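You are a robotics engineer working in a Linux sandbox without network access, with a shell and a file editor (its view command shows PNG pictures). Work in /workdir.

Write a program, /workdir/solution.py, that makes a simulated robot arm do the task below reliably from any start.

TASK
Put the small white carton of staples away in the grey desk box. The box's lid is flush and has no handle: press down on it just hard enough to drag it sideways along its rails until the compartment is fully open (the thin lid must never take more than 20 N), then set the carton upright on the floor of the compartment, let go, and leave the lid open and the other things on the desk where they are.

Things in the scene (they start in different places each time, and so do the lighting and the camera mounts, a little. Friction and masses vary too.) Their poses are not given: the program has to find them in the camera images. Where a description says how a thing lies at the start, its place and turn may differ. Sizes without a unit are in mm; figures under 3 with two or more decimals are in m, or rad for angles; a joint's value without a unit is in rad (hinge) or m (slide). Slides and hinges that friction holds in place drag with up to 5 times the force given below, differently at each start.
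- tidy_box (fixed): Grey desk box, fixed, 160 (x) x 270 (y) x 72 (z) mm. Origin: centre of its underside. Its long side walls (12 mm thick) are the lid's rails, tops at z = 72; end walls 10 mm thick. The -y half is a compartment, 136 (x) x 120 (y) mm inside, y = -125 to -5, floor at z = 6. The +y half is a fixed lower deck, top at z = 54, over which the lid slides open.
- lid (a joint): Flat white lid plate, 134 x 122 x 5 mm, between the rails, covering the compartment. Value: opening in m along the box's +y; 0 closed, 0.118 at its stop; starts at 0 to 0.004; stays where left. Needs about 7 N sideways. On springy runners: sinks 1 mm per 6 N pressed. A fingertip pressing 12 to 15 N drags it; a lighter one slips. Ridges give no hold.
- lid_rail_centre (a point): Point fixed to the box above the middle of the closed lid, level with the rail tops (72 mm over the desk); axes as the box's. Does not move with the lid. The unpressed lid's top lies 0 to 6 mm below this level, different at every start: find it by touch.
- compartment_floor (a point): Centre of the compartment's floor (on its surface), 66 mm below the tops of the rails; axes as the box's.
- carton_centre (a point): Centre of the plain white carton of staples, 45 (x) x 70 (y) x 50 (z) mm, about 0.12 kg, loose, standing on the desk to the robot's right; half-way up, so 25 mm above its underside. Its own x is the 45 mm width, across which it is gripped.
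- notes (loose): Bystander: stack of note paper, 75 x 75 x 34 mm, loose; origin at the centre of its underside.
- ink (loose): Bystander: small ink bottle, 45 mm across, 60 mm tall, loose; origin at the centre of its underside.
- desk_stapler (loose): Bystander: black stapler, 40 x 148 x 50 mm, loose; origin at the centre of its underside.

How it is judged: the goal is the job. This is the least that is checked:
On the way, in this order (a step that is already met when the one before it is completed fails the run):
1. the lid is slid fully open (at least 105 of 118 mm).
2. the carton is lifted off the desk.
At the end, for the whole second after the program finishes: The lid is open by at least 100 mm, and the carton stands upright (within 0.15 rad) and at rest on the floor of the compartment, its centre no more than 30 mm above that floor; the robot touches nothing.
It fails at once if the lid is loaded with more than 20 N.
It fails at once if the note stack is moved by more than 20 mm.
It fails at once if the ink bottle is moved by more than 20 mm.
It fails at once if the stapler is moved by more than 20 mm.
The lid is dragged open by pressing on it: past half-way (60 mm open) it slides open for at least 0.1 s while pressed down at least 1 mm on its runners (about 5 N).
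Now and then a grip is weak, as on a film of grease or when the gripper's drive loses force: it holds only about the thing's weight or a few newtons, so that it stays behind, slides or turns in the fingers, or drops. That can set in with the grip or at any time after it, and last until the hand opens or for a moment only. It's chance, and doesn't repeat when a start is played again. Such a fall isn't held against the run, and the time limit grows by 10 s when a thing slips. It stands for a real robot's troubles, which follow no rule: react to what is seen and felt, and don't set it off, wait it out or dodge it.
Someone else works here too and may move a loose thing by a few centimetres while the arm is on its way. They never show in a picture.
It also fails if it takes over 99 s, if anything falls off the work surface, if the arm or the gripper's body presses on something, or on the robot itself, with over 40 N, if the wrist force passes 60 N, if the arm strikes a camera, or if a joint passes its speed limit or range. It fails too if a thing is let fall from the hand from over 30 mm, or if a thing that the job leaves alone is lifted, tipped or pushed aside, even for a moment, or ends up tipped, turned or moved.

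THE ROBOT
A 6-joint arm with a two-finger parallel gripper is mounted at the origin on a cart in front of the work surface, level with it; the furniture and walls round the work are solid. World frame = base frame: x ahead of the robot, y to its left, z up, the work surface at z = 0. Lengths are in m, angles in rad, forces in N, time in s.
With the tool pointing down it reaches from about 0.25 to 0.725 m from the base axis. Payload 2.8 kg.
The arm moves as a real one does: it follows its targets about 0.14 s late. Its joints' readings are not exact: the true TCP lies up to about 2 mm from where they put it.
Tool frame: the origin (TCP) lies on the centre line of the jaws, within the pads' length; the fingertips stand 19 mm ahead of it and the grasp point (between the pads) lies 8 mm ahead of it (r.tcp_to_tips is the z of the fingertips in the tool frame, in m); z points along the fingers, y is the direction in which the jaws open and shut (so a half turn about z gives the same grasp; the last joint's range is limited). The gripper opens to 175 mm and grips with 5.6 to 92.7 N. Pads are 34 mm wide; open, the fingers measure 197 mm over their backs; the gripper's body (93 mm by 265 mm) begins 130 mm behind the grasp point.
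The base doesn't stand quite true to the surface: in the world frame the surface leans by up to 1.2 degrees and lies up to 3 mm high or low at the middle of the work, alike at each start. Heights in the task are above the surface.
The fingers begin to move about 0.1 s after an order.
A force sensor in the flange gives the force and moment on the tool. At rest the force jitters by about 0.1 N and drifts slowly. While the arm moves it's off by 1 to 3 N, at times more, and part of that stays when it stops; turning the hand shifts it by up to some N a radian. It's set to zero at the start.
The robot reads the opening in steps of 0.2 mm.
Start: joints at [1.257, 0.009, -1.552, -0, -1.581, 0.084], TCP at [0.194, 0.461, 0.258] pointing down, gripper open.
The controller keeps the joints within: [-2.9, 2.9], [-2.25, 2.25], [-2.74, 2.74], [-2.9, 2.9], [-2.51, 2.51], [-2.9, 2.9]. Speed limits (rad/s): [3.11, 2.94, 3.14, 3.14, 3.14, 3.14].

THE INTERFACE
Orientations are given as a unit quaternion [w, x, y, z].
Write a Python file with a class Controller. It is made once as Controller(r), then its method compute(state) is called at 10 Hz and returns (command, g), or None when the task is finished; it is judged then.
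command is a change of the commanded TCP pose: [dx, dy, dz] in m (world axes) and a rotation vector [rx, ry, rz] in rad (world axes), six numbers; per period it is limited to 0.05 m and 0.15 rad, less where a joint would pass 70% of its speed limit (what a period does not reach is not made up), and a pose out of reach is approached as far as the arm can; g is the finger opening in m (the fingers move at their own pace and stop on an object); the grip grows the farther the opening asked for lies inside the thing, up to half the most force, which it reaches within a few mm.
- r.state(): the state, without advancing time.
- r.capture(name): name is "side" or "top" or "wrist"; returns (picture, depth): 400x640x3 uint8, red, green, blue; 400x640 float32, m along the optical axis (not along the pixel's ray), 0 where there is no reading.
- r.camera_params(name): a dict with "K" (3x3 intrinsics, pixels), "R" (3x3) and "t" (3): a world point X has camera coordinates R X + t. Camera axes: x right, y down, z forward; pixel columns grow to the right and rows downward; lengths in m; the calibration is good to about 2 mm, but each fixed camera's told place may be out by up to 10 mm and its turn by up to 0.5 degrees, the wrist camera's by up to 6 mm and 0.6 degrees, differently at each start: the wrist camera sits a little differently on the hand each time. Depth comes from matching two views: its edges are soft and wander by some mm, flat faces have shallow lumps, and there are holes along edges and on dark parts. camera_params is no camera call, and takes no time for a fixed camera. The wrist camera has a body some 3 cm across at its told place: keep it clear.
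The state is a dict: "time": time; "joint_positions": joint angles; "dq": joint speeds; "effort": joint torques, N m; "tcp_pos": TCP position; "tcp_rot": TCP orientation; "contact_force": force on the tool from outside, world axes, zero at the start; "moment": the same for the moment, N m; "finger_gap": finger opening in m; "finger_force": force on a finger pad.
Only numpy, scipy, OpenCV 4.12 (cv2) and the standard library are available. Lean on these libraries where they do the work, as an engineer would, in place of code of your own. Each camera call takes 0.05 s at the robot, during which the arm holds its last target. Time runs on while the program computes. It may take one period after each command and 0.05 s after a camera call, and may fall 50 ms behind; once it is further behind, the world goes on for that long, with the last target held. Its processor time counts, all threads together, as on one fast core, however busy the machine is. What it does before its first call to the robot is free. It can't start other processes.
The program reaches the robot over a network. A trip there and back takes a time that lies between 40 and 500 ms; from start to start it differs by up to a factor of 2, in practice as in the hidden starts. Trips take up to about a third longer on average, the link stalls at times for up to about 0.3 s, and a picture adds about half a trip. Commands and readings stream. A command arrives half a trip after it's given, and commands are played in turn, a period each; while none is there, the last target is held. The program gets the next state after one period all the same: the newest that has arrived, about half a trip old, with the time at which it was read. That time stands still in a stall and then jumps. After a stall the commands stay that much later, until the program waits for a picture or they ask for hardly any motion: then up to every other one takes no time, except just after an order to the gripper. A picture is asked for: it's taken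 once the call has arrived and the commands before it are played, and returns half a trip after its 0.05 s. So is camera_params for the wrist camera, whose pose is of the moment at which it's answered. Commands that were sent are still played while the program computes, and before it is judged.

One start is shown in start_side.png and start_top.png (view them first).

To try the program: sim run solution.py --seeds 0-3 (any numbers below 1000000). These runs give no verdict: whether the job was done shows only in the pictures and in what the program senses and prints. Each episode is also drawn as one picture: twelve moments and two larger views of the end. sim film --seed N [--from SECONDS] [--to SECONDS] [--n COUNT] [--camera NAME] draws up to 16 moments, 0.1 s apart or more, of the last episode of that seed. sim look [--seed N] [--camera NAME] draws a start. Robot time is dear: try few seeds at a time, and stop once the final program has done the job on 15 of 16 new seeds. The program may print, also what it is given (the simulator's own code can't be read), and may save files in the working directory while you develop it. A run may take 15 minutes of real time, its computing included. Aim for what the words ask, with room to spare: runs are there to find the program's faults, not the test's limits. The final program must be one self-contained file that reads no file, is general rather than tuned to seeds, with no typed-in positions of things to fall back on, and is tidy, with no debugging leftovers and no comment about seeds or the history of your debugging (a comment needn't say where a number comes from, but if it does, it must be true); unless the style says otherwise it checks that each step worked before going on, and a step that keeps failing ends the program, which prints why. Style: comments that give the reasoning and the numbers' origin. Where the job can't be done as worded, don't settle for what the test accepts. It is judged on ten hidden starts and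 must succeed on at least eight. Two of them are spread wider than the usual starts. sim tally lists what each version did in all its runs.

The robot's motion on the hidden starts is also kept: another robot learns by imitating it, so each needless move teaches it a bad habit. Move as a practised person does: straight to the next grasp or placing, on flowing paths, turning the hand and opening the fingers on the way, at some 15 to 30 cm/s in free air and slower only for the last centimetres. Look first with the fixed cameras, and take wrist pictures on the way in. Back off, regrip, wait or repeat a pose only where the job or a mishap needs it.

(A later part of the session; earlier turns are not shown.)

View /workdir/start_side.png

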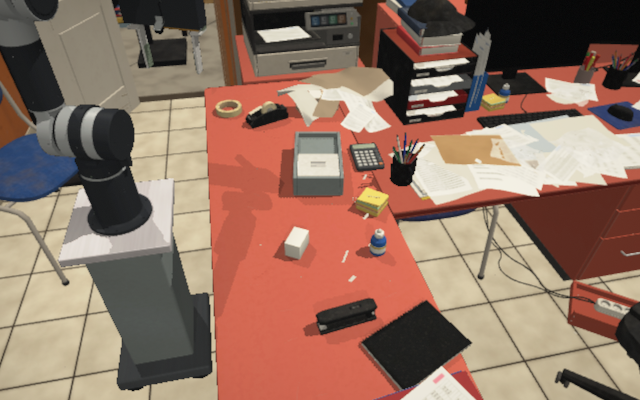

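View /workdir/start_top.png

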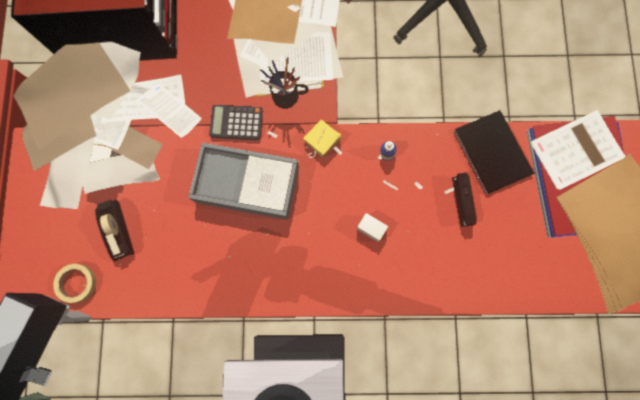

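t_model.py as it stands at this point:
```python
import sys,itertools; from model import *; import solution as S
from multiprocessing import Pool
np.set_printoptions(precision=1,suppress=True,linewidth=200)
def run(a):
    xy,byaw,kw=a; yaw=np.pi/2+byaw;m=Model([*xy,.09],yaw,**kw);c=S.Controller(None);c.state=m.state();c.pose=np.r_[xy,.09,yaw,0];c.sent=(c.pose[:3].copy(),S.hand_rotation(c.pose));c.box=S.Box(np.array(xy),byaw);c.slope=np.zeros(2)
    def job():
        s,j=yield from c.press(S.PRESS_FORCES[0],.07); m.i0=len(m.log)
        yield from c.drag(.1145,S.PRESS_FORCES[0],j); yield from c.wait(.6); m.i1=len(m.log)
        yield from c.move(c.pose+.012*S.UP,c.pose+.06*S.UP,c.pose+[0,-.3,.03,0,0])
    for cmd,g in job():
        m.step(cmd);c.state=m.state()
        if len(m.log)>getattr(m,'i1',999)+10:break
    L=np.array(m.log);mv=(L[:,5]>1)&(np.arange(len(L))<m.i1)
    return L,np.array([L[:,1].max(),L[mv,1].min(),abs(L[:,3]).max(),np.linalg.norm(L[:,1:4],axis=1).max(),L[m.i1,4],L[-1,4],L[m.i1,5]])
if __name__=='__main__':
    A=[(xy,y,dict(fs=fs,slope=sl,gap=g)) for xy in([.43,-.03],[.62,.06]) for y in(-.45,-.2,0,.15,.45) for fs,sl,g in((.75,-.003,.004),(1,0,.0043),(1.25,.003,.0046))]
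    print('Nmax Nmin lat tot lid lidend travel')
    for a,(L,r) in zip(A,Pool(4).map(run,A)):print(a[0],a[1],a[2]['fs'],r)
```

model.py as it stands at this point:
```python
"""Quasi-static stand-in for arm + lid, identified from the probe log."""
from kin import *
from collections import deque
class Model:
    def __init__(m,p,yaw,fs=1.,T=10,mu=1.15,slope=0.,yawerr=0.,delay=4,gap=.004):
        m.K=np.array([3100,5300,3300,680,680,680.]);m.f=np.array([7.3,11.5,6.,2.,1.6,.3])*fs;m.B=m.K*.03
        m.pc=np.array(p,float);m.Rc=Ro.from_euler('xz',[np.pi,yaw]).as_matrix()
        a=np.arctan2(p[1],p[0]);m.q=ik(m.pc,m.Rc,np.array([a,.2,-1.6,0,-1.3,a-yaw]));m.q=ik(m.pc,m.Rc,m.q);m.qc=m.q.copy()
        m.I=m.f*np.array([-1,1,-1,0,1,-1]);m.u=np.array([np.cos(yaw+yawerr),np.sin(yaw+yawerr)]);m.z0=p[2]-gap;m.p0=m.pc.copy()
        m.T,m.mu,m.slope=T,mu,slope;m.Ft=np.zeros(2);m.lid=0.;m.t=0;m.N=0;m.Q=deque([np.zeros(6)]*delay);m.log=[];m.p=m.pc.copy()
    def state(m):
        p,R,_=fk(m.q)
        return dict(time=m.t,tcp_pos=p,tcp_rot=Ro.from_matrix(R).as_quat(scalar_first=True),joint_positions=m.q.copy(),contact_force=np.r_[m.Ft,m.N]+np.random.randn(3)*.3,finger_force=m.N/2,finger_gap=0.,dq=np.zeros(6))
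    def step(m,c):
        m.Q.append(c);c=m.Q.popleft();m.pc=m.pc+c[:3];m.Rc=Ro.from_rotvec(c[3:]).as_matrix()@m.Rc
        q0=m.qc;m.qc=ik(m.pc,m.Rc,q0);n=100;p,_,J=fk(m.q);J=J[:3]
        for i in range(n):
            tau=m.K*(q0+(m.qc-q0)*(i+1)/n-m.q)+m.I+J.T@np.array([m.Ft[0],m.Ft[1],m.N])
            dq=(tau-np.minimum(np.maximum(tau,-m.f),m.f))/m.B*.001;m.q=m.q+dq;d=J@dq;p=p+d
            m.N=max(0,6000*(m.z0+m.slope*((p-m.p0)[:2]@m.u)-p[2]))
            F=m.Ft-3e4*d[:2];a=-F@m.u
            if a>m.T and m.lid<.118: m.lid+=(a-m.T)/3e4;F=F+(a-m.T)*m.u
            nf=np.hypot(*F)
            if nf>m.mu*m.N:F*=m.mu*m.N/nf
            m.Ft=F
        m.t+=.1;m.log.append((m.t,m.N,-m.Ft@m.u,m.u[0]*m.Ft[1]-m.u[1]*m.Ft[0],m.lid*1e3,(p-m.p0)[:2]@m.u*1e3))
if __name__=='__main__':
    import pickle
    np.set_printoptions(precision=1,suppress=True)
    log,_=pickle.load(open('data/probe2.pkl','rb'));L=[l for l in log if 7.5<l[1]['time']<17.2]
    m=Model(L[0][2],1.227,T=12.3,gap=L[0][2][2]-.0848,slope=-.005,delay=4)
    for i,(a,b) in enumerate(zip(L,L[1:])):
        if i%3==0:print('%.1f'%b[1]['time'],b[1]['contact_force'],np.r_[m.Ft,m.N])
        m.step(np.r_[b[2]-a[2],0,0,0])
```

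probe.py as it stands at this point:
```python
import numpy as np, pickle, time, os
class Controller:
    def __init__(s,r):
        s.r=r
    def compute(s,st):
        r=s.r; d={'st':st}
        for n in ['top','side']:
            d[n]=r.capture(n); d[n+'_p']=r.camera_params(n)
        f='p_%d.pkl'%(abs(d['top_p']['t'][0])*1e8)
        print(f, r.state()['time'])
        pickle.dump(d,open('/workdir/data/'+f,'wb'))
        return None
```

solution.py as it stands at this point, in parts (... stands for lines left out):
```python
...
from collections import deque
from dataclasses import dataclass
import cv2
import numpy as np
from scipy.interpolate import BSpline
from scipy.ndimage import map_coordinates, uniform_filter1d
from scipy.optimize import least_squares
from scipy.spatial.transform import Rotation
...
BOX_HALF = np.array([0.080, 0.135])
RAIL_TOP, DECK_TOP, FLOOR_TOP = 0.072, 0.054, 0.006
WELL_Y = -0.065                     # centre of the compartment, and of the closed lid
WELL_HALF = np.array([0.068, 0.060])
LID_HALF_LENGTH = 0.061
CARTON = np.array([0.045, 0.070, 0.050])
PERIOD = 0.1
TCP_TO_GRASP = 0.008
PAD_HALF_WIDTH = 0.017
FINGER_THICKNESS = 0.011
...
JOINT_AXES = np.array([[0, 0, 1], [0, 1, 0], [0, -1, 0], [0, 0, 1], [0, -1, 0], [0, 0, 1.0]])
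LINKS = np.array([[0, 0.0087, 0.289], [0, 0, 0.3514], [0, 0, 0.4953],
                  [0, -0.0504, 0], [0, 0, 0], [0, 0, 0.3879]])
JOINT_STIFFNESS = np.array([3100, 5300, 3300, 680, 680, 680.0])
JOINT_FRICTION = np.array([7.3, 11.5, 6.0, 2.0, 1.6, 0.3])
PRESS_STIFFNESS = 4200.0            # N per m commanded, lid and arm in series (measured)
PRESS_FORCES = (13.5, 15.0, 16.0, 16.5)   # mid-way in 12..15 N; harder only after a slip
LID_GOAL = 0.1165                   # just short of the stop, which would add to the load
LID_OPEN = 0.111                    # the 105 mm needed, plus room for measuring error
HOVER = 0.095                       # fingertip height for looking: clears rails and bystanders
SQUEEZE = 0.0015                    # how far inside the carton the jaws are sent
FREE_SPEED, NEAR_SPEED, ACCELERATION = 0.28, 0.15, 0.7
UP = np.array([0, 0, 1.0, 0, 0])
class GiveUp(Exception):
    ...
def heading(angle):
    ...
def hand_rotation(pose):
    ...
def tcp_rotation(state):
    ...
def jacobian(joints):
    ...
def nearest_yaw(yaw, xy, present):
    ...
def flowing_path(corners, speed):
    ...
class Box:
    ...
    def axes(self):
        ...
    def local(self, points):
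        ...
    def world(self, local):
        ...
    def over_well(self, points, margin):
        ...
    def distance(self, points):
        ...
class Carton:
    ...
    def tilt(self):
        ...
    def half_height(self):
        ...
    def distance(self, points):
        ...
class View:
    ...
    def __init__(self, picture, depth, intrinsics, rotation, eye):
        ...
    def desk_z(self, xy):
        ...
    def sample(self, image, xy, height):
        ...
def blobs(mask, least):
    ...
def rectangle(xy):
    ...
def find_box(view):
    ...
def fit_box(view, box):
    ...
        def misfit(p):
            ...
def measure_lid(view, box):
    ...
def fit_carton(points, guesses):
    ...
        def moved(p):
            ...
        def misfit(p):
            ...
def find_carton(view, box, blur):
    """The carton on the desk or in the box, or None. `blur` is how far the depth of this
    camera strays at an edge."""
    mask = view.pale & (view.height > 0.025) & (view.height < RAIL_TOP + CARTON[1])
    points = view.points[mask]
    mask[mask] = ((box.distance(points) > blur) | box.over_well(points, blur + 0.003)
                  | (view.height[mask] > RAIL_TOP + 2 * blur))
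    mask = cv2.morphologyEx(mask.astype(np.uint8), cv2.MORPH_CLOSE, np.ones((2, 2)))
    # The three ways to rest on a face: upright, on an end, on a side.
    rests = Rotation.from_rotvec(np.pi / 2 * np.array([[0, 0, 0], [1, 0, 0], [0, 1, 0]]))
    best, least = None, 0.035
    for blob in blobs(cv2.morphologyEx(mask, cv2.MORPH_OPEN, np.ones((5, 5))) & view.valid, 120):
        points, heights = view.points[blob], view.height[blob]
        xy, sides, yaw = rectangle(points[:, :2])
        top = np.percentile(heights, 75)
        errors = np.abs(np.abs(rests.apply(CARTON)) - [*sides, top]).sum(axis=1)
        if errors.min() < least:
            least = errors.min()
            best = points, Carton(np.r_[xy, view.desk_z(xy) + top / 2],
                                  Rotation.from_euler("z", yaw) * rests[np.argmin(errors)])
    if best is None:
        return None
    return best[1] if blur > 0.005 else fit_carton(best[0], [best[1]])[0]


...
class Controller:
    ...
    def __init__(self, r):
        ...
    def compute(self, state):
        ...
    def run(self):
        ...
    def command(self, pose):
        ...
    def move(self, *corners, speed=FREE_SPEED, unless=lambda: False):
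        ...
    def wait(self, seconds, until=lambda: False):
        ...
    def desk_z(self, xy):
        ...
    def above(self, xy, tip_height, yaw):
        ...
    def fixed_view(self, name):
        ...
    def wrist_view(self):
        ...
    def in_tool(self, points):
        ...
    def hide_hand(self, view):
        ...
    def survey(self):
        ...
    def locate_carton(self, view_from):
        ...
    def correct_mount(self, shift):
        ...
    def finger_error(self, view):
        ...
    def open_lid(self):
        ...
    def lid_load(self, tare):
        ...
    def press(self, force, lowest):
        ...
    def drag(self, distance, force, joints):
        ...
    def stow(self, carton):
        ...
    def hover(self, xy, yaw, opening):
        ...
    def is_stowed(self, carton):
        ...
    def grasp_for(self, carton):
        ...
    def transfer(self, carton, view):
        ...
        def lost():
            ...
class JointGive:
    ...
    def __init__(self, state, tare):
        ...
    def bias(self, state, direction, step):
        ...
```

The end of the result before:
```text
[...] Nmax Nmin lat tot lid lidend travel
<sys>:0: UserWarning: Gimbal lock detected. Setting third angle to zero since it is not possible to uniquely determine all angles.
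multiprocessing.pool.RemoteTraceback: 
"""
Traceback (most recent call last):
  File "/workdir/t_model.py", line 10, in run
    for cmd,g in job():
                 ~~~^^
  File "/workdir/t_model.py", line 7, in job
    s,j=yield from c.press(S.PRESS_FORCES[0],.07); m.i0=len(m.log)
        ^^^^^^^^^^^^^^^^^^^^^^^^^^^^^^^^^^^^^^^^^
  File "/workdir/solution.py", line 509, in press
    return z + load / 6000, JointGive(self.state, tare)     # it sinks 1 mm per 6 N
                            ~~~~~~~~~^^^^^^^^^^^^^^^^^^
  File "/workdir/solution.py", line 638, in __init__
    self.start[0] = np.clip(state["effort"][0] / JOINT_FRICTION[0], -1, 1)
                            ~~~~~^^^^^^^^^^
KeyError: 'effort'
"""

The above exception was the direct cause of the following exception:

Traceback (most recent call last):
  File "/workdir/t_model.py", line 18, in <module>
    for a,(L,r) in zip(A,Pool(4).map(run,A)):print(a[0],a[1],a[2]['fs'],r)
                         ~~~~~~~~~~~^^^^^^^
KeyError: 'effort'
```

```bash
cd /workdir; sed -i 's/finger_gap=0.,/finger_gap=0.,effort=m.K*(m.qc-m.q)+m.I,/' model.py; export OPENBLAS_NUM_THREADS=1;  time python3 t_model.py; python3 -c "
from t_model import *
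print(run(([.62,.06],.45,{}))[0]); print(run(([.62,.06],-.45,{}))[0][10:32])"
```

```text
Nmax Nmin lat tot lid lidend travel
[0.43, -0.03] -0.45 0.75 [ 14.3  11.2   4.   17.1 114.9 114.9 115.4]
[0.43, -0.03] -0.45 1 [ 14.5  12.    4.   17.6 114.7 114.7 115.2]
[0.43, -0.03] -0.45 1.25 [ 16.1  13.2   4.1  19.  114.1 114.1 114.6]
[0.43, -0.03] -0.2 0.75 [ 13.2  11.4   3.9  16.6 114.7 114.7 115.1]
[0.43, -0.03] -0.2 1 [ 13.4  12.2   4.   16.8 114.4 114.4 114.8]
[0.43, -0.03] -0.2 1.25 [ 14.5  13.3   4.1  17.7 113.8 113.8 114.2]
[0.43, -0.03] 0 0.75 [ 16.4  10.2   6.4  20.2 114.2 114.2 114.6]
[0.43, -0.03] 0 1 [ 16.5  11.1   7.3  20.5 114.2 114.2 114.5]
[0.43, -0.03] 0 1.25 [ 16.6  11.5   8.9  21.  113.7 113.8 114.1]
[0.43, -0.03] 0.15 0.75 [ 14.6   9.8   4.5  17.3 113.9 114.  114.2]
[0.43, -0.03] 0.15 1 [ 15.1  11.7   6.4  17.4 114.  114.  114.3]
[0.43, -0.03] 0.15 1.25 [ 16.   13.4   8.9  19.2 113.7 113.8 114. ]
[0.43, -0.03] 0.45 0.75 [ 14.6   9.9   3.1  16.8 114.  114.  114.2]
[0.43, -0.03] 0.45 1 [ 15.   11.7   3.6  17.  114.  114.1 114.2]
[0.43, -0.03] 0.45 1.25 [ 16.8  13.5   4.7  18.  113.7 113.7 113.8]
[0.62, 0.06] -0.45 0.75 [ 13.8  10.    3.2  16.4 115.  115.  115.4]
[0.62, 0.06] -0.45 1 [ 14.4  10.8   3.5  17.8 114.8 114.8 115.2]
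[0.62, 0.06] -0.45 1.25 [ 16.3  12.6   4.1  19.6 114.2 114.2 114.6]
[0.62, 0.06] -0.2 0.75 [ 12.8  10.7   3.5  16.2 114.6 114.6 115. ]
[0.62, 0.06] -0.2 1 [ 13.3  11.8   3.8  16.7 114.4 114.4 114.8]
[0.62, 0.06] -0.2 1.25 [ 14.7  13.1   4.8  18.5 113.8 113.8 114.3]
[0.62, 0.06] 0 0.75 [ 13.   10.5   3.9  16.4 114.5 114.5 114.8]
[0.62, 0.06] 0 1 [ 14.5  10.4   4.3  18.2 114.4 114.4 114.7]
[0.62, 0.06] 0 1.25 [ 16.1  11.7   5.4  19.7 113.7 113.7 114.1]
[0.62, 0.06] 0.15 0.75 [ 15.    9.3   4.7  18.1 114.1 114.1 114.4]
[0.62, 0.06] 0.15 1 [ 15.2  10.9   4.9  18.6 114.  114.  114.3]
[0.62, 0.06] 0.15 1.25 [ 16.4  10.8   6.4  19.3 113.4 113.4 113.7]
[0.62, 0.06] 0.45 0.75 [ 14.3   8.8   3.1  16.6 113.8 113.8 114.1]
[0.62, 0.06] 0.45 1 [ 15.6  10.5   3.2  17.1 113.9 113.9 114.1]
[0.62, 0.06] 0.45 1.25 [ 16.9  12.3   3.1  19.1 113.4 113.4 113.6]
[[  0.1   0.    0.   -0.    0.   -0. ]
 [  0.2   0.    0.   -0.    0.   -0. ]
 [  0.3   0.    0.   -0.    0.   -0. ]
 [  0.4   0.    0.   -0.    0.   -0. ]
 [  0.5   0.    0.    0.    0.   -0. ]
 [  0.6   0.    0.    0.    0.   -0. ]
 [  0.7   0.    0.    0.    0.   -0. ]
 [  0.8   0.    0.    0.    0.   -0. ]
 [  0.9   0.    0.    0.    0.   -0. ]
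 [  1.    0.    0.    0.    0.   -0. ]
 [  1.1   0.1  -0.    0.    0.   -0. ]
 [  1.2   2.5  -0.2   0.7   0.   -0. ]
 [  1.3   4.6  -0.4   1.2   0.   -0. ]
 [  1.4   6.8  -0.6   1.8   0.   -0. ]
 [  1.5   8.9  -0.9   2.4   0.   -0. ]
 [  1.6  11.1  -1.1   3.    0.   -0. ]
 [  1.7  11.5  -1.1   3.1   0.   -0. ]
 [  1.8  11.5  -1.1   3.1   0.   -0. ]
 [  1.9  11.5  -1.1   3.1   0.   -0. ]
 [  2.   11.5  -1.1   3.1   0.   -0. ]
 [  2.1  11.5  -1.1   3.1   0.   -0. ]
 [  2.2  13.7  -0.6   1.6   0.   -0. ]
 [  2.3  16.3   1.4   0.5   0.    0. ]
 [  2.4  14.1  10.    1.7   0.4   0.7]
 [  2.5  12.4  10.    2.1   3.1   3.4]
 [  2.6  12.3  10.    1.9   5.8   6.1]
 [  2.7  11.8  10.    2.2   8.7   9. ]
 [  2.8  10.9  10.    2.7  12.   12.3]
 [  2.9  10.8  10.    2.4  15.8  16.2]
 [  3.   11.5  10.    2.3  19.8  20.1]
 [  3.1  12.2  10.    2.2  23.7  24. ]
 [  3.2  12.7  10.    2.   27.7  28. ]
 [  3.3  13.3  10.    1.8  31.6  31.9]
 [  3.4  13.5  10.    1.7  35.5  35.9]
 [  3.5  13.1  10.    1.7  39.5  39.8]
 [  3.6  12.5  10.    1.6  43.5  43.8]
 [  3.7  12.4  10.    1.5  47.4  47.7]
 [  3.8  12.3  10.    1.4  51.4  51.7]
 [  3.9  12.4  10.    1.3  55.3  55.6]
 [  4.   12.8  10.    1.2  59.3  59.6]
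 [  4.1  13.4  10.    1.2  63.2  63.5]
 [  4.2  13.6  10.    1.3  67.2  67.5]
 [  4.3  13.6  10.    1.3  71.2  71.4]
 [  4.4  13.5  10.    1.3  75.1  75.4]
 [  4.5  13.2  10.    1.2  79.1  79.4]
 [  4.6  13.   10.    1.   83.   83.3]
 [  4.7  12.9  10.    0.9  87.   87.3]
 [  4.8  13.   10.    0.8  91.   91.2]
 [  4.9  13.3  10.    0.8  94.9  95.2]
 [  5.   13.4  10.    0.8  98.9  99.1]
 [  5.1  13.6  10.    0.7 102.5 102.7]
 [  5.2  13.6  10.    0.7 105.6 105.8]
 [  5.3  13.5  10.    0.7 108.2 108.4]
 [  5.4  13.3  10.    0.5 110.3 110.6]
 [  5.5  13.2  10.    0.4 111.9 112.2]
 [  5.6  13.2  10.    0.4 113.1 113.3]
 [  5.7  13.1  10.    0.2 113.7 114. ]
 [  5.8  13.1  10.    0.2 113.8 114.1]
 [  5.9  13.1  10.    0.2 113.8 114.1]
 [  6.   13.1  10.    0.2 113.8 114.1]
 [  6.1  13.1  10.    0.2 113.8 114.1]
 [  6.2  13.1  10.    0.2 113.8 114.1]
 [  6.3  13.1  10.    0.2 113.8 114.1]
 [  6.4  13.1  10.    0.2 113.8 114.1]
 [  6.5   4.9   4.6  -3.2 113.9 114.1]
 [  6.6   0.    0.   -0.  113.9 114.3]
 [  6.7   0.    0.    0.  113.9 114.3]
 [  6.8   0.    0.    0.  113.9 114.3]
 [  6.9   0.    0.    0.  113.9 107.4]
 [  7.    0.    0.    0.  113.9  93.5]]
[[ 1.1  0.1  0.   0.   0.   0. ]
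 [ 1.2  2.5  0.4  0.6  0.   0. ]
 [ 1.3  4.6  0.7  1.1  0.   0. ]
 [ 1.4  6.8  1.   1.6  0.   0. ]
 [ 1.5  8.9  1.4  2.2  0.   0. ]
 [ 1.6 11.1  1.7  2.7  0.   0.1]
 [ 1.7 11.5  1.8  2.8  0.   0.1]
 [ 1.8 11.5  1.8  2.8  0.   0.1]
 [ 1.9 11.5  1.8  2.8  0.   0.1]
 [ 2.  11.5  1.8  2.8  0.   0.1]
 [ 2.1 11.5  1.8  2.8  0.   0.1]
 [ 2.2 12.   1.5  2.4  0.   0. ]
 [ 2.3 14.2  3.   1.5  0.   0.1]
 [ 2.4 14.7 10.   2.8  1.1  1.4]
 [ 2.5 12.8 10.   1.5  4.   4.3]
 [ 2.6 12.4 10.   1.5  6.7  7. ]
 [ 2.7 12.3 10.   1.6  9.6  9.9]
 [ 2.8 11.7 10.   1.7 12.8 13.2]
 [ 2.9 11.2 10.   1.3 16.6 17. ]
 [ 3.  11.5 10.   1.4 20.6 20.9]
 [ 3.1 12.  10.   1.3 24.6 24.9]
 [ 3.2 12.4 10.   1.4 28.5 28.9]]

real	0m1.735s
user	0m5.148s
sys	0m0.088s
```

```bash
cd /workdir; python3 - <<'E'
s=open('solution.py').read()
s=s.replace("""        if errors.min() < least:""","""        errors += [0, 0, 0.004 if blur < 0.005 else 1]
        if errors.min() < least:""")
open('solution.py','w').write(s)
E
cat > wrap.txt <<'E'

import pickle as _pk, traceback as _tb
_Base=Controller
class _R:
    def __init__(s,r): s.r=r; s.pics=[]; s.par={}; s.tcp_to_tips=r.tcp_to_tips
    def state(s): return s.r.state()
    def camera_params(s,n): s.par[n]=s.r.camera_params(n); return s.par[n]
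    def capture(s,n):
        o=s.r.capture(n); s.pics.append((n,o,s.r.state(),s.c.mount and tuple(s.c.mount),s.c.box and (s.c.box.xy,s.c.box.yaw))); return o
class Controller(_Base):
    def __init__(s,r):
        R=_R(r); R.c=s; super().__init__(R); s.log=[]
    def correct_mount(s,v): print('mount',np.round(v*1e3,1)); super().correct_mount(v)
    def tamper(s,o,tag): return o
    def compute(s,st):
        try: o=super().compute(st)
        except Exception: print(_tb.format_exc()); o=None
        g=s.job;tag=[]
        while g is not None: tag.append(g.__name__); g=g.gi_yieldfrom
        tag='/'.join(tag[2:]); o=o and s.tamper(o,tag)
        s.log.append((tag,st,s.pose,s.bias.copy(),o))
        if o is None:
            f='r_%d.pkl'%(abs(s.r.par['top']['t'][0])*1e8); print(f,'slope',np.degrees(s.slope).round(2))
            _pk.dump((s.log,s.r.pics,s.r.par),open('/workdir/data/'+f,'wb'))
        return o
E
cat > summ.py <<'E'
import sys,pickle,numpy as np
np.set_printoptions(precision=1,suppress=True,linewidth=250)
def summ(s,verbose=False):
    log,pics,par=pickle.load(open('data/run%s.pkl'%s,'rb'));xy,yaw=pics[-1][4];u=np.array([-np.sin(yaw),np.cos(yaw)]);v=np.array([u[1],-u[0]])
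    ip=[i for i,l in enumerate(log) if 'press' in l[0]];idr=[i for i,l in enumerate(log) if 'drag' in l[0]]
    F=np.array([l[1]['contact_force'] for l in log]);N=np.array([2*l[1]['finger_force'] for l in log]);P=np.array([l[1]['tcp_pos'] for l in log])
    c=[i for i in range(ip[0],min(idr[-1]+12,len(log))) if N[i]>.2];F=F-F[c[0]-4:c[0]].mean(0);m=np.array(idr[12:])
    T=-F[:,:2]@u
    print(f'S{s} box {xy*1e3} {np.degrees(yaw):.0f} press {len(ip)/10}s Nmax {N[c].max():.1f} Fzmax {F[c,2].max():.1f} Nmin {N[m].min():.1f} Nmed {np.median(N[m]):.1f} T {np.median(T[m]):.1f} lat {abs(F[c,:2]@v).max():.1f} |F| {np.linalg.norm(F[c],axis=1).max():.1f} travel {(P[c[-2]]-P[c[0]])[:2]@u*1e3:.1f} end {log[-1][1]["time"]:.1f}')
    if verbose: print(' N',N[c]);print(' Fz',F[c,2]);print(' T',T[c]);print(' L',F[c,:2]@v)
if __name__=='__main__':
    for s in sys.argv[1:]:summ(s,True)
E
cat > go.sh <<'E'
cd /workdir; cat solution.py wrap.txt $2 > dev.py; sim run dev.py --seeds $1 | tee run.log | sed 's/(forces smoothed.*limit)//' | grep -v printed:
python3 - <<'P'
import re,os,summ
for s,f in re.findall(r'seed (\d+): .*?(r_\d+.pkl)',open('run.log').read(),re.S): os.rename('data/'+f,'data/run%s.pkl'%s); summ.summ(s)
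P
E
bash go.sh 1-3; python3 summ.py 1 2 3
```

```text
seed 1: stopped at 26.02 s: the arm or the gripper's body pressed on something with over 40 N (26.02 s, 0.05 s of it while the program computed)
  peaks : {'wrist_N': 44.99, 'joint_speed': 0.66}
    mount [4.4 4.2 0. ]
    mount [ 0.   0.  -0.8]
    Dragged at 13.5 N: the lid is 91 mm open.
    Dragged at 15.0 N: the lid is 116 mm open.
    lost
seed 2: ran (25.67 s, 0.05 s of it while the program computed)
  peaks : {'wrist_N': 18.99, 'joint_speed': 0.28}; upsets: ['carton was moved 19 mm at 15.4 s']
    mount [1.1 4.9 0. ]
    mount [0. 0. 2.]
    Dragged at 13.5 N: the lid is 89 mm open.
    Dragged at 15.0 N: the lid is 117 mm open.
    held [ 1.31495222 -0.41934843  8.53817013] 0.008382539552496375 0.0005308983019818212
    set 1.5622203251629205
    Done: the lid is open and the carton stands in the compartment.
    r_10617522.pkl slope [ 0.48 -0.24]
seed 3: ran (28.84 s)
  peaks : {'wrist_N': 19.22, 'joint_speed': 0.26}; upsets: ['carton was moved 25 mm at 16.7 s']
    mount [0.2 0.7 0. ]
    mount [0.  0.  0.9]
    Dragged at 13.5 N: the lid is 104 mm open.
    Dragged at 15.0 N: the lid is 117 mm open.
    held [ 2.26301231 -0.21611889  7.87690888] 0.014755071440794146 0.00063450898571863
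    set 2.209581170650489
    Done: the lid is open and the carton stands in the compartment.
    r_12101593.pkl slope [ 0.18 -0.72]
seed 1 drawn, picture: /workdir/pics/film_18_1.png
seed 2 drawn, picture: /workdir/pics/film_18_2.png
seed 3 drawn, picture: /workdir/pics/film_18_3.png
3 run
S1 box [624.7  91.8] -16 press 2.0s Nmax 14.7 Fzmax 14.8 Nmin 10.3 Nmed 12.7 T 12.5 lat 3.0 |F| 19.3 travel 142.9 end 24.0
S3 box [563.1 152.5] 4 press 2.8s Nmax 15.0 Fzmax 15.1 Nmin 10.5 Nmed 14.0 T 12.2 lat 4.6 |F| 19.6 travel 125.4 end 26.9
S1 box [624.7  91.8] -16 press 2.0s Nmax 14.7 Fzmax 14.8 Nmin 10.3 Nmed 12.7 T 12.5 lat 3.0 |F| 19.3 travel 142.9 end 24.0
 N [ 0.5  2.8  4.9  7.1  7.5  7.5  7.5  7.5  7.5  7.5  8.1 10.3 11.4 11.1 11.2 11.1 10.3 10.4 10.8 11.4 12.1 12.4 12.4 12.1 11.8 11.8 11.9 12.2 12.5 12.7 12.8 12.7 12.4 12.1 12.1 12.3 12.5 12.8 13.  13.  12.9 12.7 12.5 12.6 13.  13.  13.  13.  13.
 13.  13.2 13.7 14.  14.1 14.1 13.9 13.8 13.9 14.1 14.4 14.7 14.7 14.3 14.3 14.2 12.1]
 Fz [ 0.3  3.   5.3  7.3  7.7  8.1  7.8  8.   7.9  7.8  8.3 10.4 11.7 11.8 10.9 11.1 10.2 10.4 10.4 11.3 11.6 12.8 12.5 12.1 11.3 11.3 12.  12.  12.3 12.5 12.6 11.9 12.5 12.4 12.  11.8 12.5 12.8 12.5 12.6 12.9 12.4 12.4 12.6 13.1 13.3 13.2 13.3 13.2
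 13.1 13.2 13.6 13.9 14.1 13.6 14.2 13.7 14.3 14.2 14.  14.8 14.6 14.2 14.  14.1 11.5]
 T [ 0.2 -0.1  0.2  0.4  0.3  0.6  0.5  0.5  0.5  0.8  0.4 10.  12.6 12.  11.1 10.8 10.5 10.8 11.2 11.3 12.4 12.2 12.6 12.4 12.6 12.6 12.6 12.5 12.9 12.5 12.7 12.3 13.2 12.6 12.3 12.5 12.8 12.5 12.4 11.8 12.4 12.6 12.3 12.5 12.5 12.5 12.3 12.3 12.4
 12.5 12.3 12.7 12.2 12.6 12.6 12.9 12.1 12.  12.4 12.1 12.5 11.8 12.3 12.6 11.9 10.1]
 L [ 0.4 -0.2 -1.  -1.9 -1.9 -2.  -1.9 -2.1 -2.1 -2.  -2.5  1.7  3.   0.9 -0.4 -1.8 -1.2  0.3  0.1  0.5  0.6  0.5  0.2 -0.4  0.1  0.3 -0.6  0.5  0.4  0.2  0.1  0.2  0.9  0.3  0.2  0.6  0.1  0.3  0.5  0.5  0.7  0.4  0.9  0.6  0.4  0.5  0.3  0.5  0.4
  0.6  0.2  0.4  0.3  0.5  0.3  0.4  0.5 -0.2  0.2  0.4 -0.  -0.1 -0.   0.2  0.9  2.8]
Traceback (most recent call last):
  File "/workdir/summ.py", line 12, in <module>
    for s in sys.argv[1:]:summ(s,True)
                          ~~~~^^^^^^^^
  File "/workdir/summ.py", line 4, in summ
    log,pics,par=pickle.load(open('data/run%s.pkl'%s,'rb'));xy,yaw=pics[-1][4];u=np.array([-np.sin(yaw),np.cos(yaw)]);v=np.array([u[1],-u[0]])
                             ~~~~^^^^^^^^^^^^^^^^^^^^^^^^^
FileNotFoundError: [Errno 2] No such file or directory: 'data/run2.pkl'
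```

```bash
cd /workdir; mv data/run1.pkl data/run2.pkl; sim film --seed 1 --from 16 --to 26 --n 16 --camera wrist; python3 summ.py 3; python3 - <<'E'
import pickle,numpy as np
np.set_printoptions(precision=1,suppress=True,linewidth=250)
log,pics,par=pickle.load(open('data/run2.pkl','rb'))
for tag,st,p,b,o in log:
    if st['time']>12.5: print(tag,'%.2f'%st['time'],p[:3]*1e3,st['tcp_pos']*1e3,st['contact_force'],'%.1f %.1f'%(st['finger_gap']*1e3,st['finger_force']))
E
```

```text
picture: /workdir/pics/part_0_1.png
S3 box [563.1 152.5] 4 press 2.8s Nmax 15.0 Fzmax 15.1 Nmin 10.5 Nmed 14.0 T 12.2 lat 4.6 |F| 19.6 travel 125.4 end 26.9
 N [ 1.   2.2  4.   5.6  7.4  9.   9.1  9.1  9.2  9.2  9.2  9.1  9.5  9.2  9.5 10.5 11.2 11.9 12.3 12.8 13.4 13.9 14.3 14.6 14.4 14.  14.  14.  14.  13.8 13.9 13.9 14.  13.9 14.  14.  14.1 14.1 14.1 14.2 14.2 14.2 14.2 14.1 13.9 13.9 13.9 13.9 13.9
 13.9 13.9 13.9 14.3 14.6 14.7 14.8 14.9 14.9 14.9 15.  15.  15.  15.  15.   5.3]
 Fz [ 1.1  2.2  3.9  5.5  7.6  9.   9.2  9.1  9.1  8.9  9.   9.   9.2  9.2  9.3 10.5 11.3 11.5 12.6 13.  13.5 13.7 14.6 14.1 13.8 14.  13.7 13.3 13.7 13.5 13.4 13.3 13.7 13.6 13.2 13.9 13.3 14.1 13.4 14.2 13.7 13.8 13.9 13.7 13.7 13.6 13.8 13.8 13.6
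 13.8 13.8 13.8 14.1 14.2 14.4 15.1 14.5 14.7 14.7 14.6 14.7 14.5 14.7 14.7  4.6]
 T [-0.2 -0.  -0.3 -0.2 -0.2  0.3 -0.1  0.1  0.1  0.  -0.3  2.5  6.6  8.7  8.7 10.6 11.2 12.2 12.5 12.4 12.6 12.  12.6 12.8 11.7 12.4 12.7 12.  12.3 12.1 12.7 12.1 12.5 12.5 12.  11.6 12.3 11.9 12.1 12.1 12.3 12.3 12.1 11.9 12.1 12.2 12.2 12.1 12.2
 12.  12.3 12.1 12.1 11.8 12.1 12.5 12.3 11.9 11.7 12.  12.  12.  12.  12.   3.8]
 L [ 0.1 -0.4 -0.9 -1.5 -1.7 -2.2 -2.5 -2.6 -2.5 -2.4 -2.5 -2.2 -2.8 -1.8 -1.  -0.3  0.1  0.4  0.5  0.2 -0.  -0.4 -1.4 -2.1 -1.  -1.1 -0.4 -1.4 -0.9 -0.1  0.1  0.   0.2  0.4  0.3  0.4 -0.1  0.5 -0.2 -0.   0.5  0.5  0.8  0.9  0.6  0.5  0.4  0.6  0.3
  0.7  0.1  0.8  0.3  0.3  0.3 -0.6  0.   0.2 -0.4  0.2  0.3  0.1  0.2  0.2  4.6]
drag 12.57 [639.2 141.7  77. ] [636.4 127.8  79.4] [ -3.2 -12.3  13.7] 0.5 7.0
drag 12.66 [639.9 144.1  76.9] [637.1 130.2  79.4] [ -3.2 -12.6  14.4] 0.5 7.0
drag 12.75 [640.5 146.   76.8] [638.  133.1  79.4] [ -2.9 -11.9  13.8] 0.5 6.9
drag 12.87 [640.9 147.5  76.8] [639.1 136.9  79.4] [ -3.5 -11.5  14.5] 0.5 7.0
drag 12.94 [641.1 148.4  76.8] [639.8 139.3  79.3] [ -3.2 -12.1  14.3] 0.5 7.1
drag 13.07 [641.3 148.9  76.8] [640.8 142.6  79.3] [ -3.  -11.8  14.1] 0.5 7.2
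wrist_view/wait 13.18 [641.3 148.9  76.8] [641.4 144.9  79.2] [ -3.5 -12.   14.9] 0.5 7.3
hover 13.27 [641.3 148.9  78. ] [641.9 146.3  79.2] [ -3.4 -11.4  14.8] 0.5 7.3
hover 13.68 [641.3 148.9  82.7] [642.5 148.3  79.3] [ -3.5 -11.9  14.4] 0.5 7.1
hover 13.79 [641.3 148.9  92.8] [642.4 148.3  79.3] [ -3.3 -12.2  14.1] 0.5 7.1
hover 13.89 [641.3 148.9 105.7] [642.5 148.3  79.3] [ -2.5 -11.7  14.3] 0.5 7.1
hover 13.98 [641.3 148.9 118. ] [642.4 148.3  79.6] [ -0.2 -10.6  11.7] 0.5 6.1
hover 14.10 [638.5 142.7 126.4] [642.  148.7  81.8] [ 1.2 -0.2 -1.1] 0.5 0.0
hover 14.19 [632.5 129.4 130. ] [640.2 148.7  88.6] [-0.8 -0.3 -1.2] 2.2 0.0
hover 14.29 [624.  110.4 132. ] [641.  149.  102.5] [ 0.3  0.6 -1. ] 21.9 0.0
hover 14.38 [613.8  87.6 132.7] [642.1 149.3 114.8] [1.2 0.3 0.7] 44.4 0.0
hover 14.49 [602.8  63.2 132.5] [640.  147.  124.5] [1.3 1.9 0.9] 71.7 0.0
hover 14.56 [591.8  38.7 131.6] [637.7 141.  128.9] [0.7 2.8 0.5] 87.5 0.0
hover 14.68 [580.8  14.2 130.3] [628.  121.9 132.5] [1.  1.8 0.5] 94.3 0.0
hover 14.78 [569.8 -10.3 128.6] [617.9 100.6 134. ] [-0.1  1.4  0.8] 94.9 0.0
hover 14.89 [558.9 -34.7 126.8] [605.8  72.9 134.6] [0.6 1.  0. ] 94.9 0.0
hover 14.98 [547.9 -59.2 124.7] [595.8  50.5 134.2] [-1.   0.2  0.2] 94.9 0.0
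hover 15.08 [536.9 -83.6 122.4] [584.9  25.9 133.2] [-0.5  0.7  0.4] 94.9 0.0
hover 15.19 [ 526. -108.  120.] [573.1  -0.7 131.5] [ 0.6  2.  -0.9] 94.9 0.0
hover 15.29 [ 515.1 -132.3  117.6] [562.2 -25.1 129.7] [-0.1  0.7  0.6] 94.9 0.0
hover 15.38 [ 504.8 -155.2  115.1] [552.2 -47.5 127.9] [-0.   1.1  0.6] 94.9 0.0
hover 15.49 [ 496.3 -174.2  113. ] [540.4 -74.  125.5] [-0.1  1.   0.6] 94.9 0.0
hover 15.60 [ 490.5 -187.1  111.6] [ 528.6 -100.4  123. ] [-0.2  0.4  0.5] 94.9 0.0
hover 15.68 [ 487.  -195.   110.7] [ 519.6 -120.6  120.9] [0.7 1.2 0.8] 94.9 0.0
hover 15.79 [ 485.4 -198.5  110.3] [ 508.3 -145.7  118.3] [-0.4  0.9  0.9] 94.9 0.0
hover 15.89 [ 484.7 -200.   110.1] [ 499.2 -165.7  116.1] [0.4 0.1 0.4] 94.9 0.0
wrist_view/wait 15.99 [ 484.7 -200.   110.1] [ 492.4 -180.8  114.4] [-0.4 -0.9  0.2] 94.9 0.0
transfer/move 16.09 [ 485.4 -200.4  109.3] [ 488.  -190.5  113.2] [-0.4  1.   0.4] 94.9 0.0
transfer/move 16.53 [ 488.2 -201.7  105.9] [ 485.3 -198.9  111.5] [ 0.5  1.2 -0.1] 94.9 0.0
transfer/move 16.62 [ 493.2 -204.1   98.1] [ 485.2 -199.   111.4] [ 0.1  1.4 -0.3] 94.9 0.0
transfer/move 16.73 [ 497.5 -206.1   85.6] [ 485.3 -199.3  111.4] [ 0.2  1.  -0.2] 94.9 0.0
transfer/move 16.79 [ 498.2 -206.4   70.6] [ 485.4 -199.4  111.2] [0.2 0.8 0.3] 86.5 0.0
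transfer/move 16.79 [ 498.2 -206.4   55.8] [ 485.4 -199.4  111.2] [0.2 0.8 0.3] 86.5 0.0
transfer/move 17.03 [ 498.2 -206.4   43.1] [ 491.  -202.6  100.5] [ 1.4 -0.  -1.2] 75.0 0.0
transfer/move 17.13 [ 498.2 -206.4   34.7] [ 492.9 -203.6   96.4] [-0.8  1.   0.5] 75.0 0.0
transfer/move 17.19 [ 498.2 -206.4   31.1] [ 495.3 -204.7   92.7] [-0.2  0.6  1.7] 75.0 0.0
transfer/move 17.32 [ 498.2 -206.4   30.4] [ 500.2 -206.7   78.5] [1.3 1.2 1.8] 75.0 0.0
transfer/wait 17.42 [ 498.2 -206.4   30.4] [ 499.4 -206.5   62.9] [ 0.4  1.  -0.3] 75.0 0.0
transfer/wait 17.53 [ 498.2 -206.4   30.4] [ 498.2 -206.1   46.8] [ 0.4  1.3 -0.3] 75.0 0.0
transfer/wait 17.62 [ 498.2 -206.4   30.4] [ 498.  -206.    38.1] [ 0.5  0.4 -0.3] 75.0 0.0
transfer/wait 17.73 [ 498.2 -206.4   30.4] [ 498.1 -206.1   32.9] [-0.1  0.7 -0.7] 75.0 0.0
transfer/wait 17.82 [ 498.2 -206.4   30.4] [ 498.4 -206.2   31.7] [0.2 0.7 0. ] 75.0 0.0
transfer/wait 17.94 [ 498.2 -206.4   30.4] [ 498.7 -206.3   31.5] [-0.   0.7  0.2] 55.5 0.0
transfer/move 18.03 [ 498.2 -206.4   31.6] [ 498.6 -206.3   31.4] [-0.9  0.3  1.3] 45.3 0.5
transfer/move 18.14 [ 498.3 -206.4   36.2] [ 498.6 -206.3   31.4] [0.2 0.8 1.4] 44.7 46.3
transfer/move 18.23 [ 498.5 -205.8   46.7] [ 498.6 -206.3   31.4] [0.2 0.7 1.5] 44.7 46.3
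transfer/move 18.32 [ 499.6 -203.4   64. ] [ 498.6 -206.3   31.4] [0.2 0.9 1.8] 44.7 46.3
transfer/move 18.43 [ 502.6 -196.8   85.8] [ 498.6 -206.3   31.4] [-0.1  1.3  5.4] 44.7 46.3
transfer/move 18.51 [ 508.9 -183.4  107.1] [ 498.6 -206.3   31.4] [-0.1  1.4  4.9] 44.7 46.3
transfer/move 18.63 [ 517.9 -163.7  122.1] [ 496.4 -205.5   32.6] [-0.2  0.9 -4. ] 44.7 46.3
transfer/move 18.74 [ 528.3 -141.2  129.8] [ 495.6 -205.3   43. ] [ 0.6  2.  -3.7] 44.7 46.3
transfer/move 18.81 [ 539.  -117.9  132.2] [ 497.  -205.1   54.3] [ 0.3 -0.1 -2.6] 44.7 46.3
transfer/move 18.93 [549.8 -94.4 132.2] [ 500.9 -200.1   78.4] [-0.1 -0.7 -2.7] 44.7 46.3
transfer/move 18.97 [560.7 -71.  132.2] [ 502.9 -196.4   87.5] [-0.2  0.1 -2.5] 44.7 46.3
transfer/move 18.97 [571.5 -47.5 132.2] [ 502.9 -196.4   87.5] [-0.2  0.1 -2.5] 44.7 46.3
transfer/move 19.23 [582.  -24.7 132.2] [ 526.6 -149.4  128.9] [-0.1 -0.8 -0.7] 44.7 46.3
transfer/move 19.33 [591.3  -4.5 132.2] [ 537.6 -126.3  134.4] [-0.4 -0.4 -0.9] 44.7 46.3
transfer/move 19.43 [598.6  11.3 132.2] [ 548.2 -102.7  135.4] [-0.3  0.9 -2.5] 44.7 46.3
transfer/move 19.53 [603.1  21.1 132.2] [558.8 -79.2 135.3] [ 0.2 -0.2 -1.8] 44.7 46.3
transfer/move 19.63 [605.3  25.9 132.2] [569.6 -55.8 135.2] [ 0.4 -0.9 -1.9] 44.7 46.3
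transfer/move 19.73 [606.   27.3 132.2] [580.2 -33.  135.2] [ 0.   0.1 -1.2] 44.7 46.3
transfer/move 19.82 [606.   27.4 132.2] [589.  -13.8 135.2] [ 0.7  0.7 -1.4] 44.7 46.3
transfer/wrist_view/wait 19.93 [606.   27.4 132.2] [597.4   4.7 134.9] [ 0.7  0.8 -2. ] 44.7 46.3
transfer/move 20.03 [606.   27.4 131. ] [602.5  16.3 134.7] [-0.   0.9 -1.1] 44.7 46.3
transfer/move 20.47 [606.   27.4 126.3] [606.2  26.8 133.3] [ 0.1 -0.2 -1.8] 44.7 46.3
transfer/move 20.56 [606.   27.4 116.7] [606.2  27.  133.1] [ 0.3 -0.3 -1.6] 44.7 46.4
transfer/move 20.67 [606.   27.4 103.2] [606.1  27.3 132.8] [ 0.3 -0.4 -1.6] 44.7 46.3
transfer/move 20.77 [606.   27.4  88.3] [606.   27.4 132.2] [-0.1 -0.2 -0.7] 44.7 46.3
transfer/move 20.86 [606.   27.4  73.3] [606.9  27.6 128.9] [ 0.2 -0.6 -0.5] 44.7 46.3
transfer/move 20.97 [606.   27.4  58.7] [606.9  27.6 119.2] [ 1.  -0.6 -0. ] 44.7 46.4
transfer/move 21.06 [606.   27.4  46.9] [606.5  27.6 107. ] [ 0.2  0.7 -0.5] 44.7 46.3
transfer/move 21.17 [606.   27.4  39.7] [606.1  27.5  90.7] [-0.4  0.2 -1. ] 44.7 46.3
transfer/move 21.27 [606.   27.4  37.1] [605.9  27.5  75.6] [-0.2  0.6 -1.5] 44.7 46.3
transfer/move 21.36 [606.   27.4  36.8] [605.8  27.5  62.8] [-0.4  0.2 -1.4] 44.7 46.4
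transfer 21.46 [606.   27.4  36.8] [605.8  27.5  51.1] [-0.1 -0.4 -1.8] 44.7 46.4
transfer 21.57 [606.   27.4  36.8] [605.7  27.5  42.2] [-0.1 -0.5 -2.6] 44.7 46.3
transfer 21.64 [606.   27.4  36.8] [605.8  27.5  39.1] [-0.1 -0.2 -2. ] 44.7 46.4
transfer 21.77 [606.   27.4  36.3] [606.3  27.6  37.9] [ 0.  -0.2 -1.2] 44.7 46.3
transfer 21.87 [606.   27.4  35.8] [606.5  27.6  37.8] [ 0.2 -0.3 -1.3] 44.7 46.3
transfer 21.96 [606.   27.4  35.8] [606.5  27.6  37.8] [ 0.2 -0.4 -1.3] 44.7 46.3
transfer 22.07 [606.   27.4  35.7] [606.4  27.6  37.7] [ 0.4 -0.6 -1.2] 44.7 46.3
transfer 22.17 [606.   27.4  35.4] [606.4  27.6  37.4] [ 0.1 -0.3 -1.1] 44.7 46.3
transfer 22.27 [606.   27.4  34.9] [606.3  27.6  36.8] [ 0.2 -0.  -1.2] 44.7 46.3
transfer 22.37 [606.   27.4  34.5] [606.2  27.6  36.5] [ 0.3 -0.1 -1.2] 44.7 46.3
transfer 22.47 [606.   27.4  34.4] [606.2  27.6  36.4] [ 0.  -0.7 -0.2] 44.7 46.3
transfer/wait 22.55 [606.   27.4  34.4] [606.2  27.6  36.3] [-0.8 -1.1  1.9] 44.7 46.4
transfer/wait 22.67 [606.   27.4  34.4] [606.2  27.6  36.3] [-2.9 -0.8  7.8] 44.7 46.4
transfer/wait 22.77 [606.   27.4  34.4] [606.2  27.6  36.3] [-3.6 -1.1 10.4] 44.7 46.4
transfer/wait 22.87 [606.   27.4  34.4] [606.2  27.6  36.3] [-3.9 -0.9 10.9] 44.7 46.4
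hover 22.97 [606.   27.4  35.5] [606.6  27.8  35.4] [-0.  -0.1  0.4] 60.3 0.0
hover 23.05 [606.   27.4  40.2] [606.3  27.8  34.8] [-0.4 -0.   0.5] 67.4 0.0
hover 23.17 [606.   27.4  50.7] [606.2  27.8  34.7] [ 0.  -0.3  0.7] 68.8 0.0
hover 23.26 [606.   27.4  67. ] [606.2  27.8  34.7] [-0.2 -0.1  0.7] 69.0 0.0
hover 23.37 [606.   27.4  84.7] [606.2  27.8  34.7] [-0.1  0.   1.1] 69.0 0.0
hover 23.47 [606.   27.4  99.1] [604.4  27.6  35.9] [-0.2 -0.5 -1.6] 69.0 0.0
hover 23.56 [606.   27.4 106.9] [603.8  27.5  43.7] [ 0.6 -0.1 -1.9] 69.0 0.0
hover 23.67 [606.   27.4 109.8] [605.3  27.7  61. ] [ 0.4  0.  -0.5] 69.0 0.0
hover 23.76 [606.   27.4 110.2] [606.5  27.8  78. ] [0.2 0.5 0.6] 69.0 0.0
wrist_view/wait 23.85 [606.   27.4 110.2] [607.   27.9  92.9] [ 0.7 -0.4  1.3] 69.0 0.0
 23.97 [606.   27.4 110.2] [607.1  27.9 105. ] [-0.4 -0.6  0.3] 69.0 0.0
```

View /workdir/pics/part_0_1.png

View /workdir/pics/film_18_1.png

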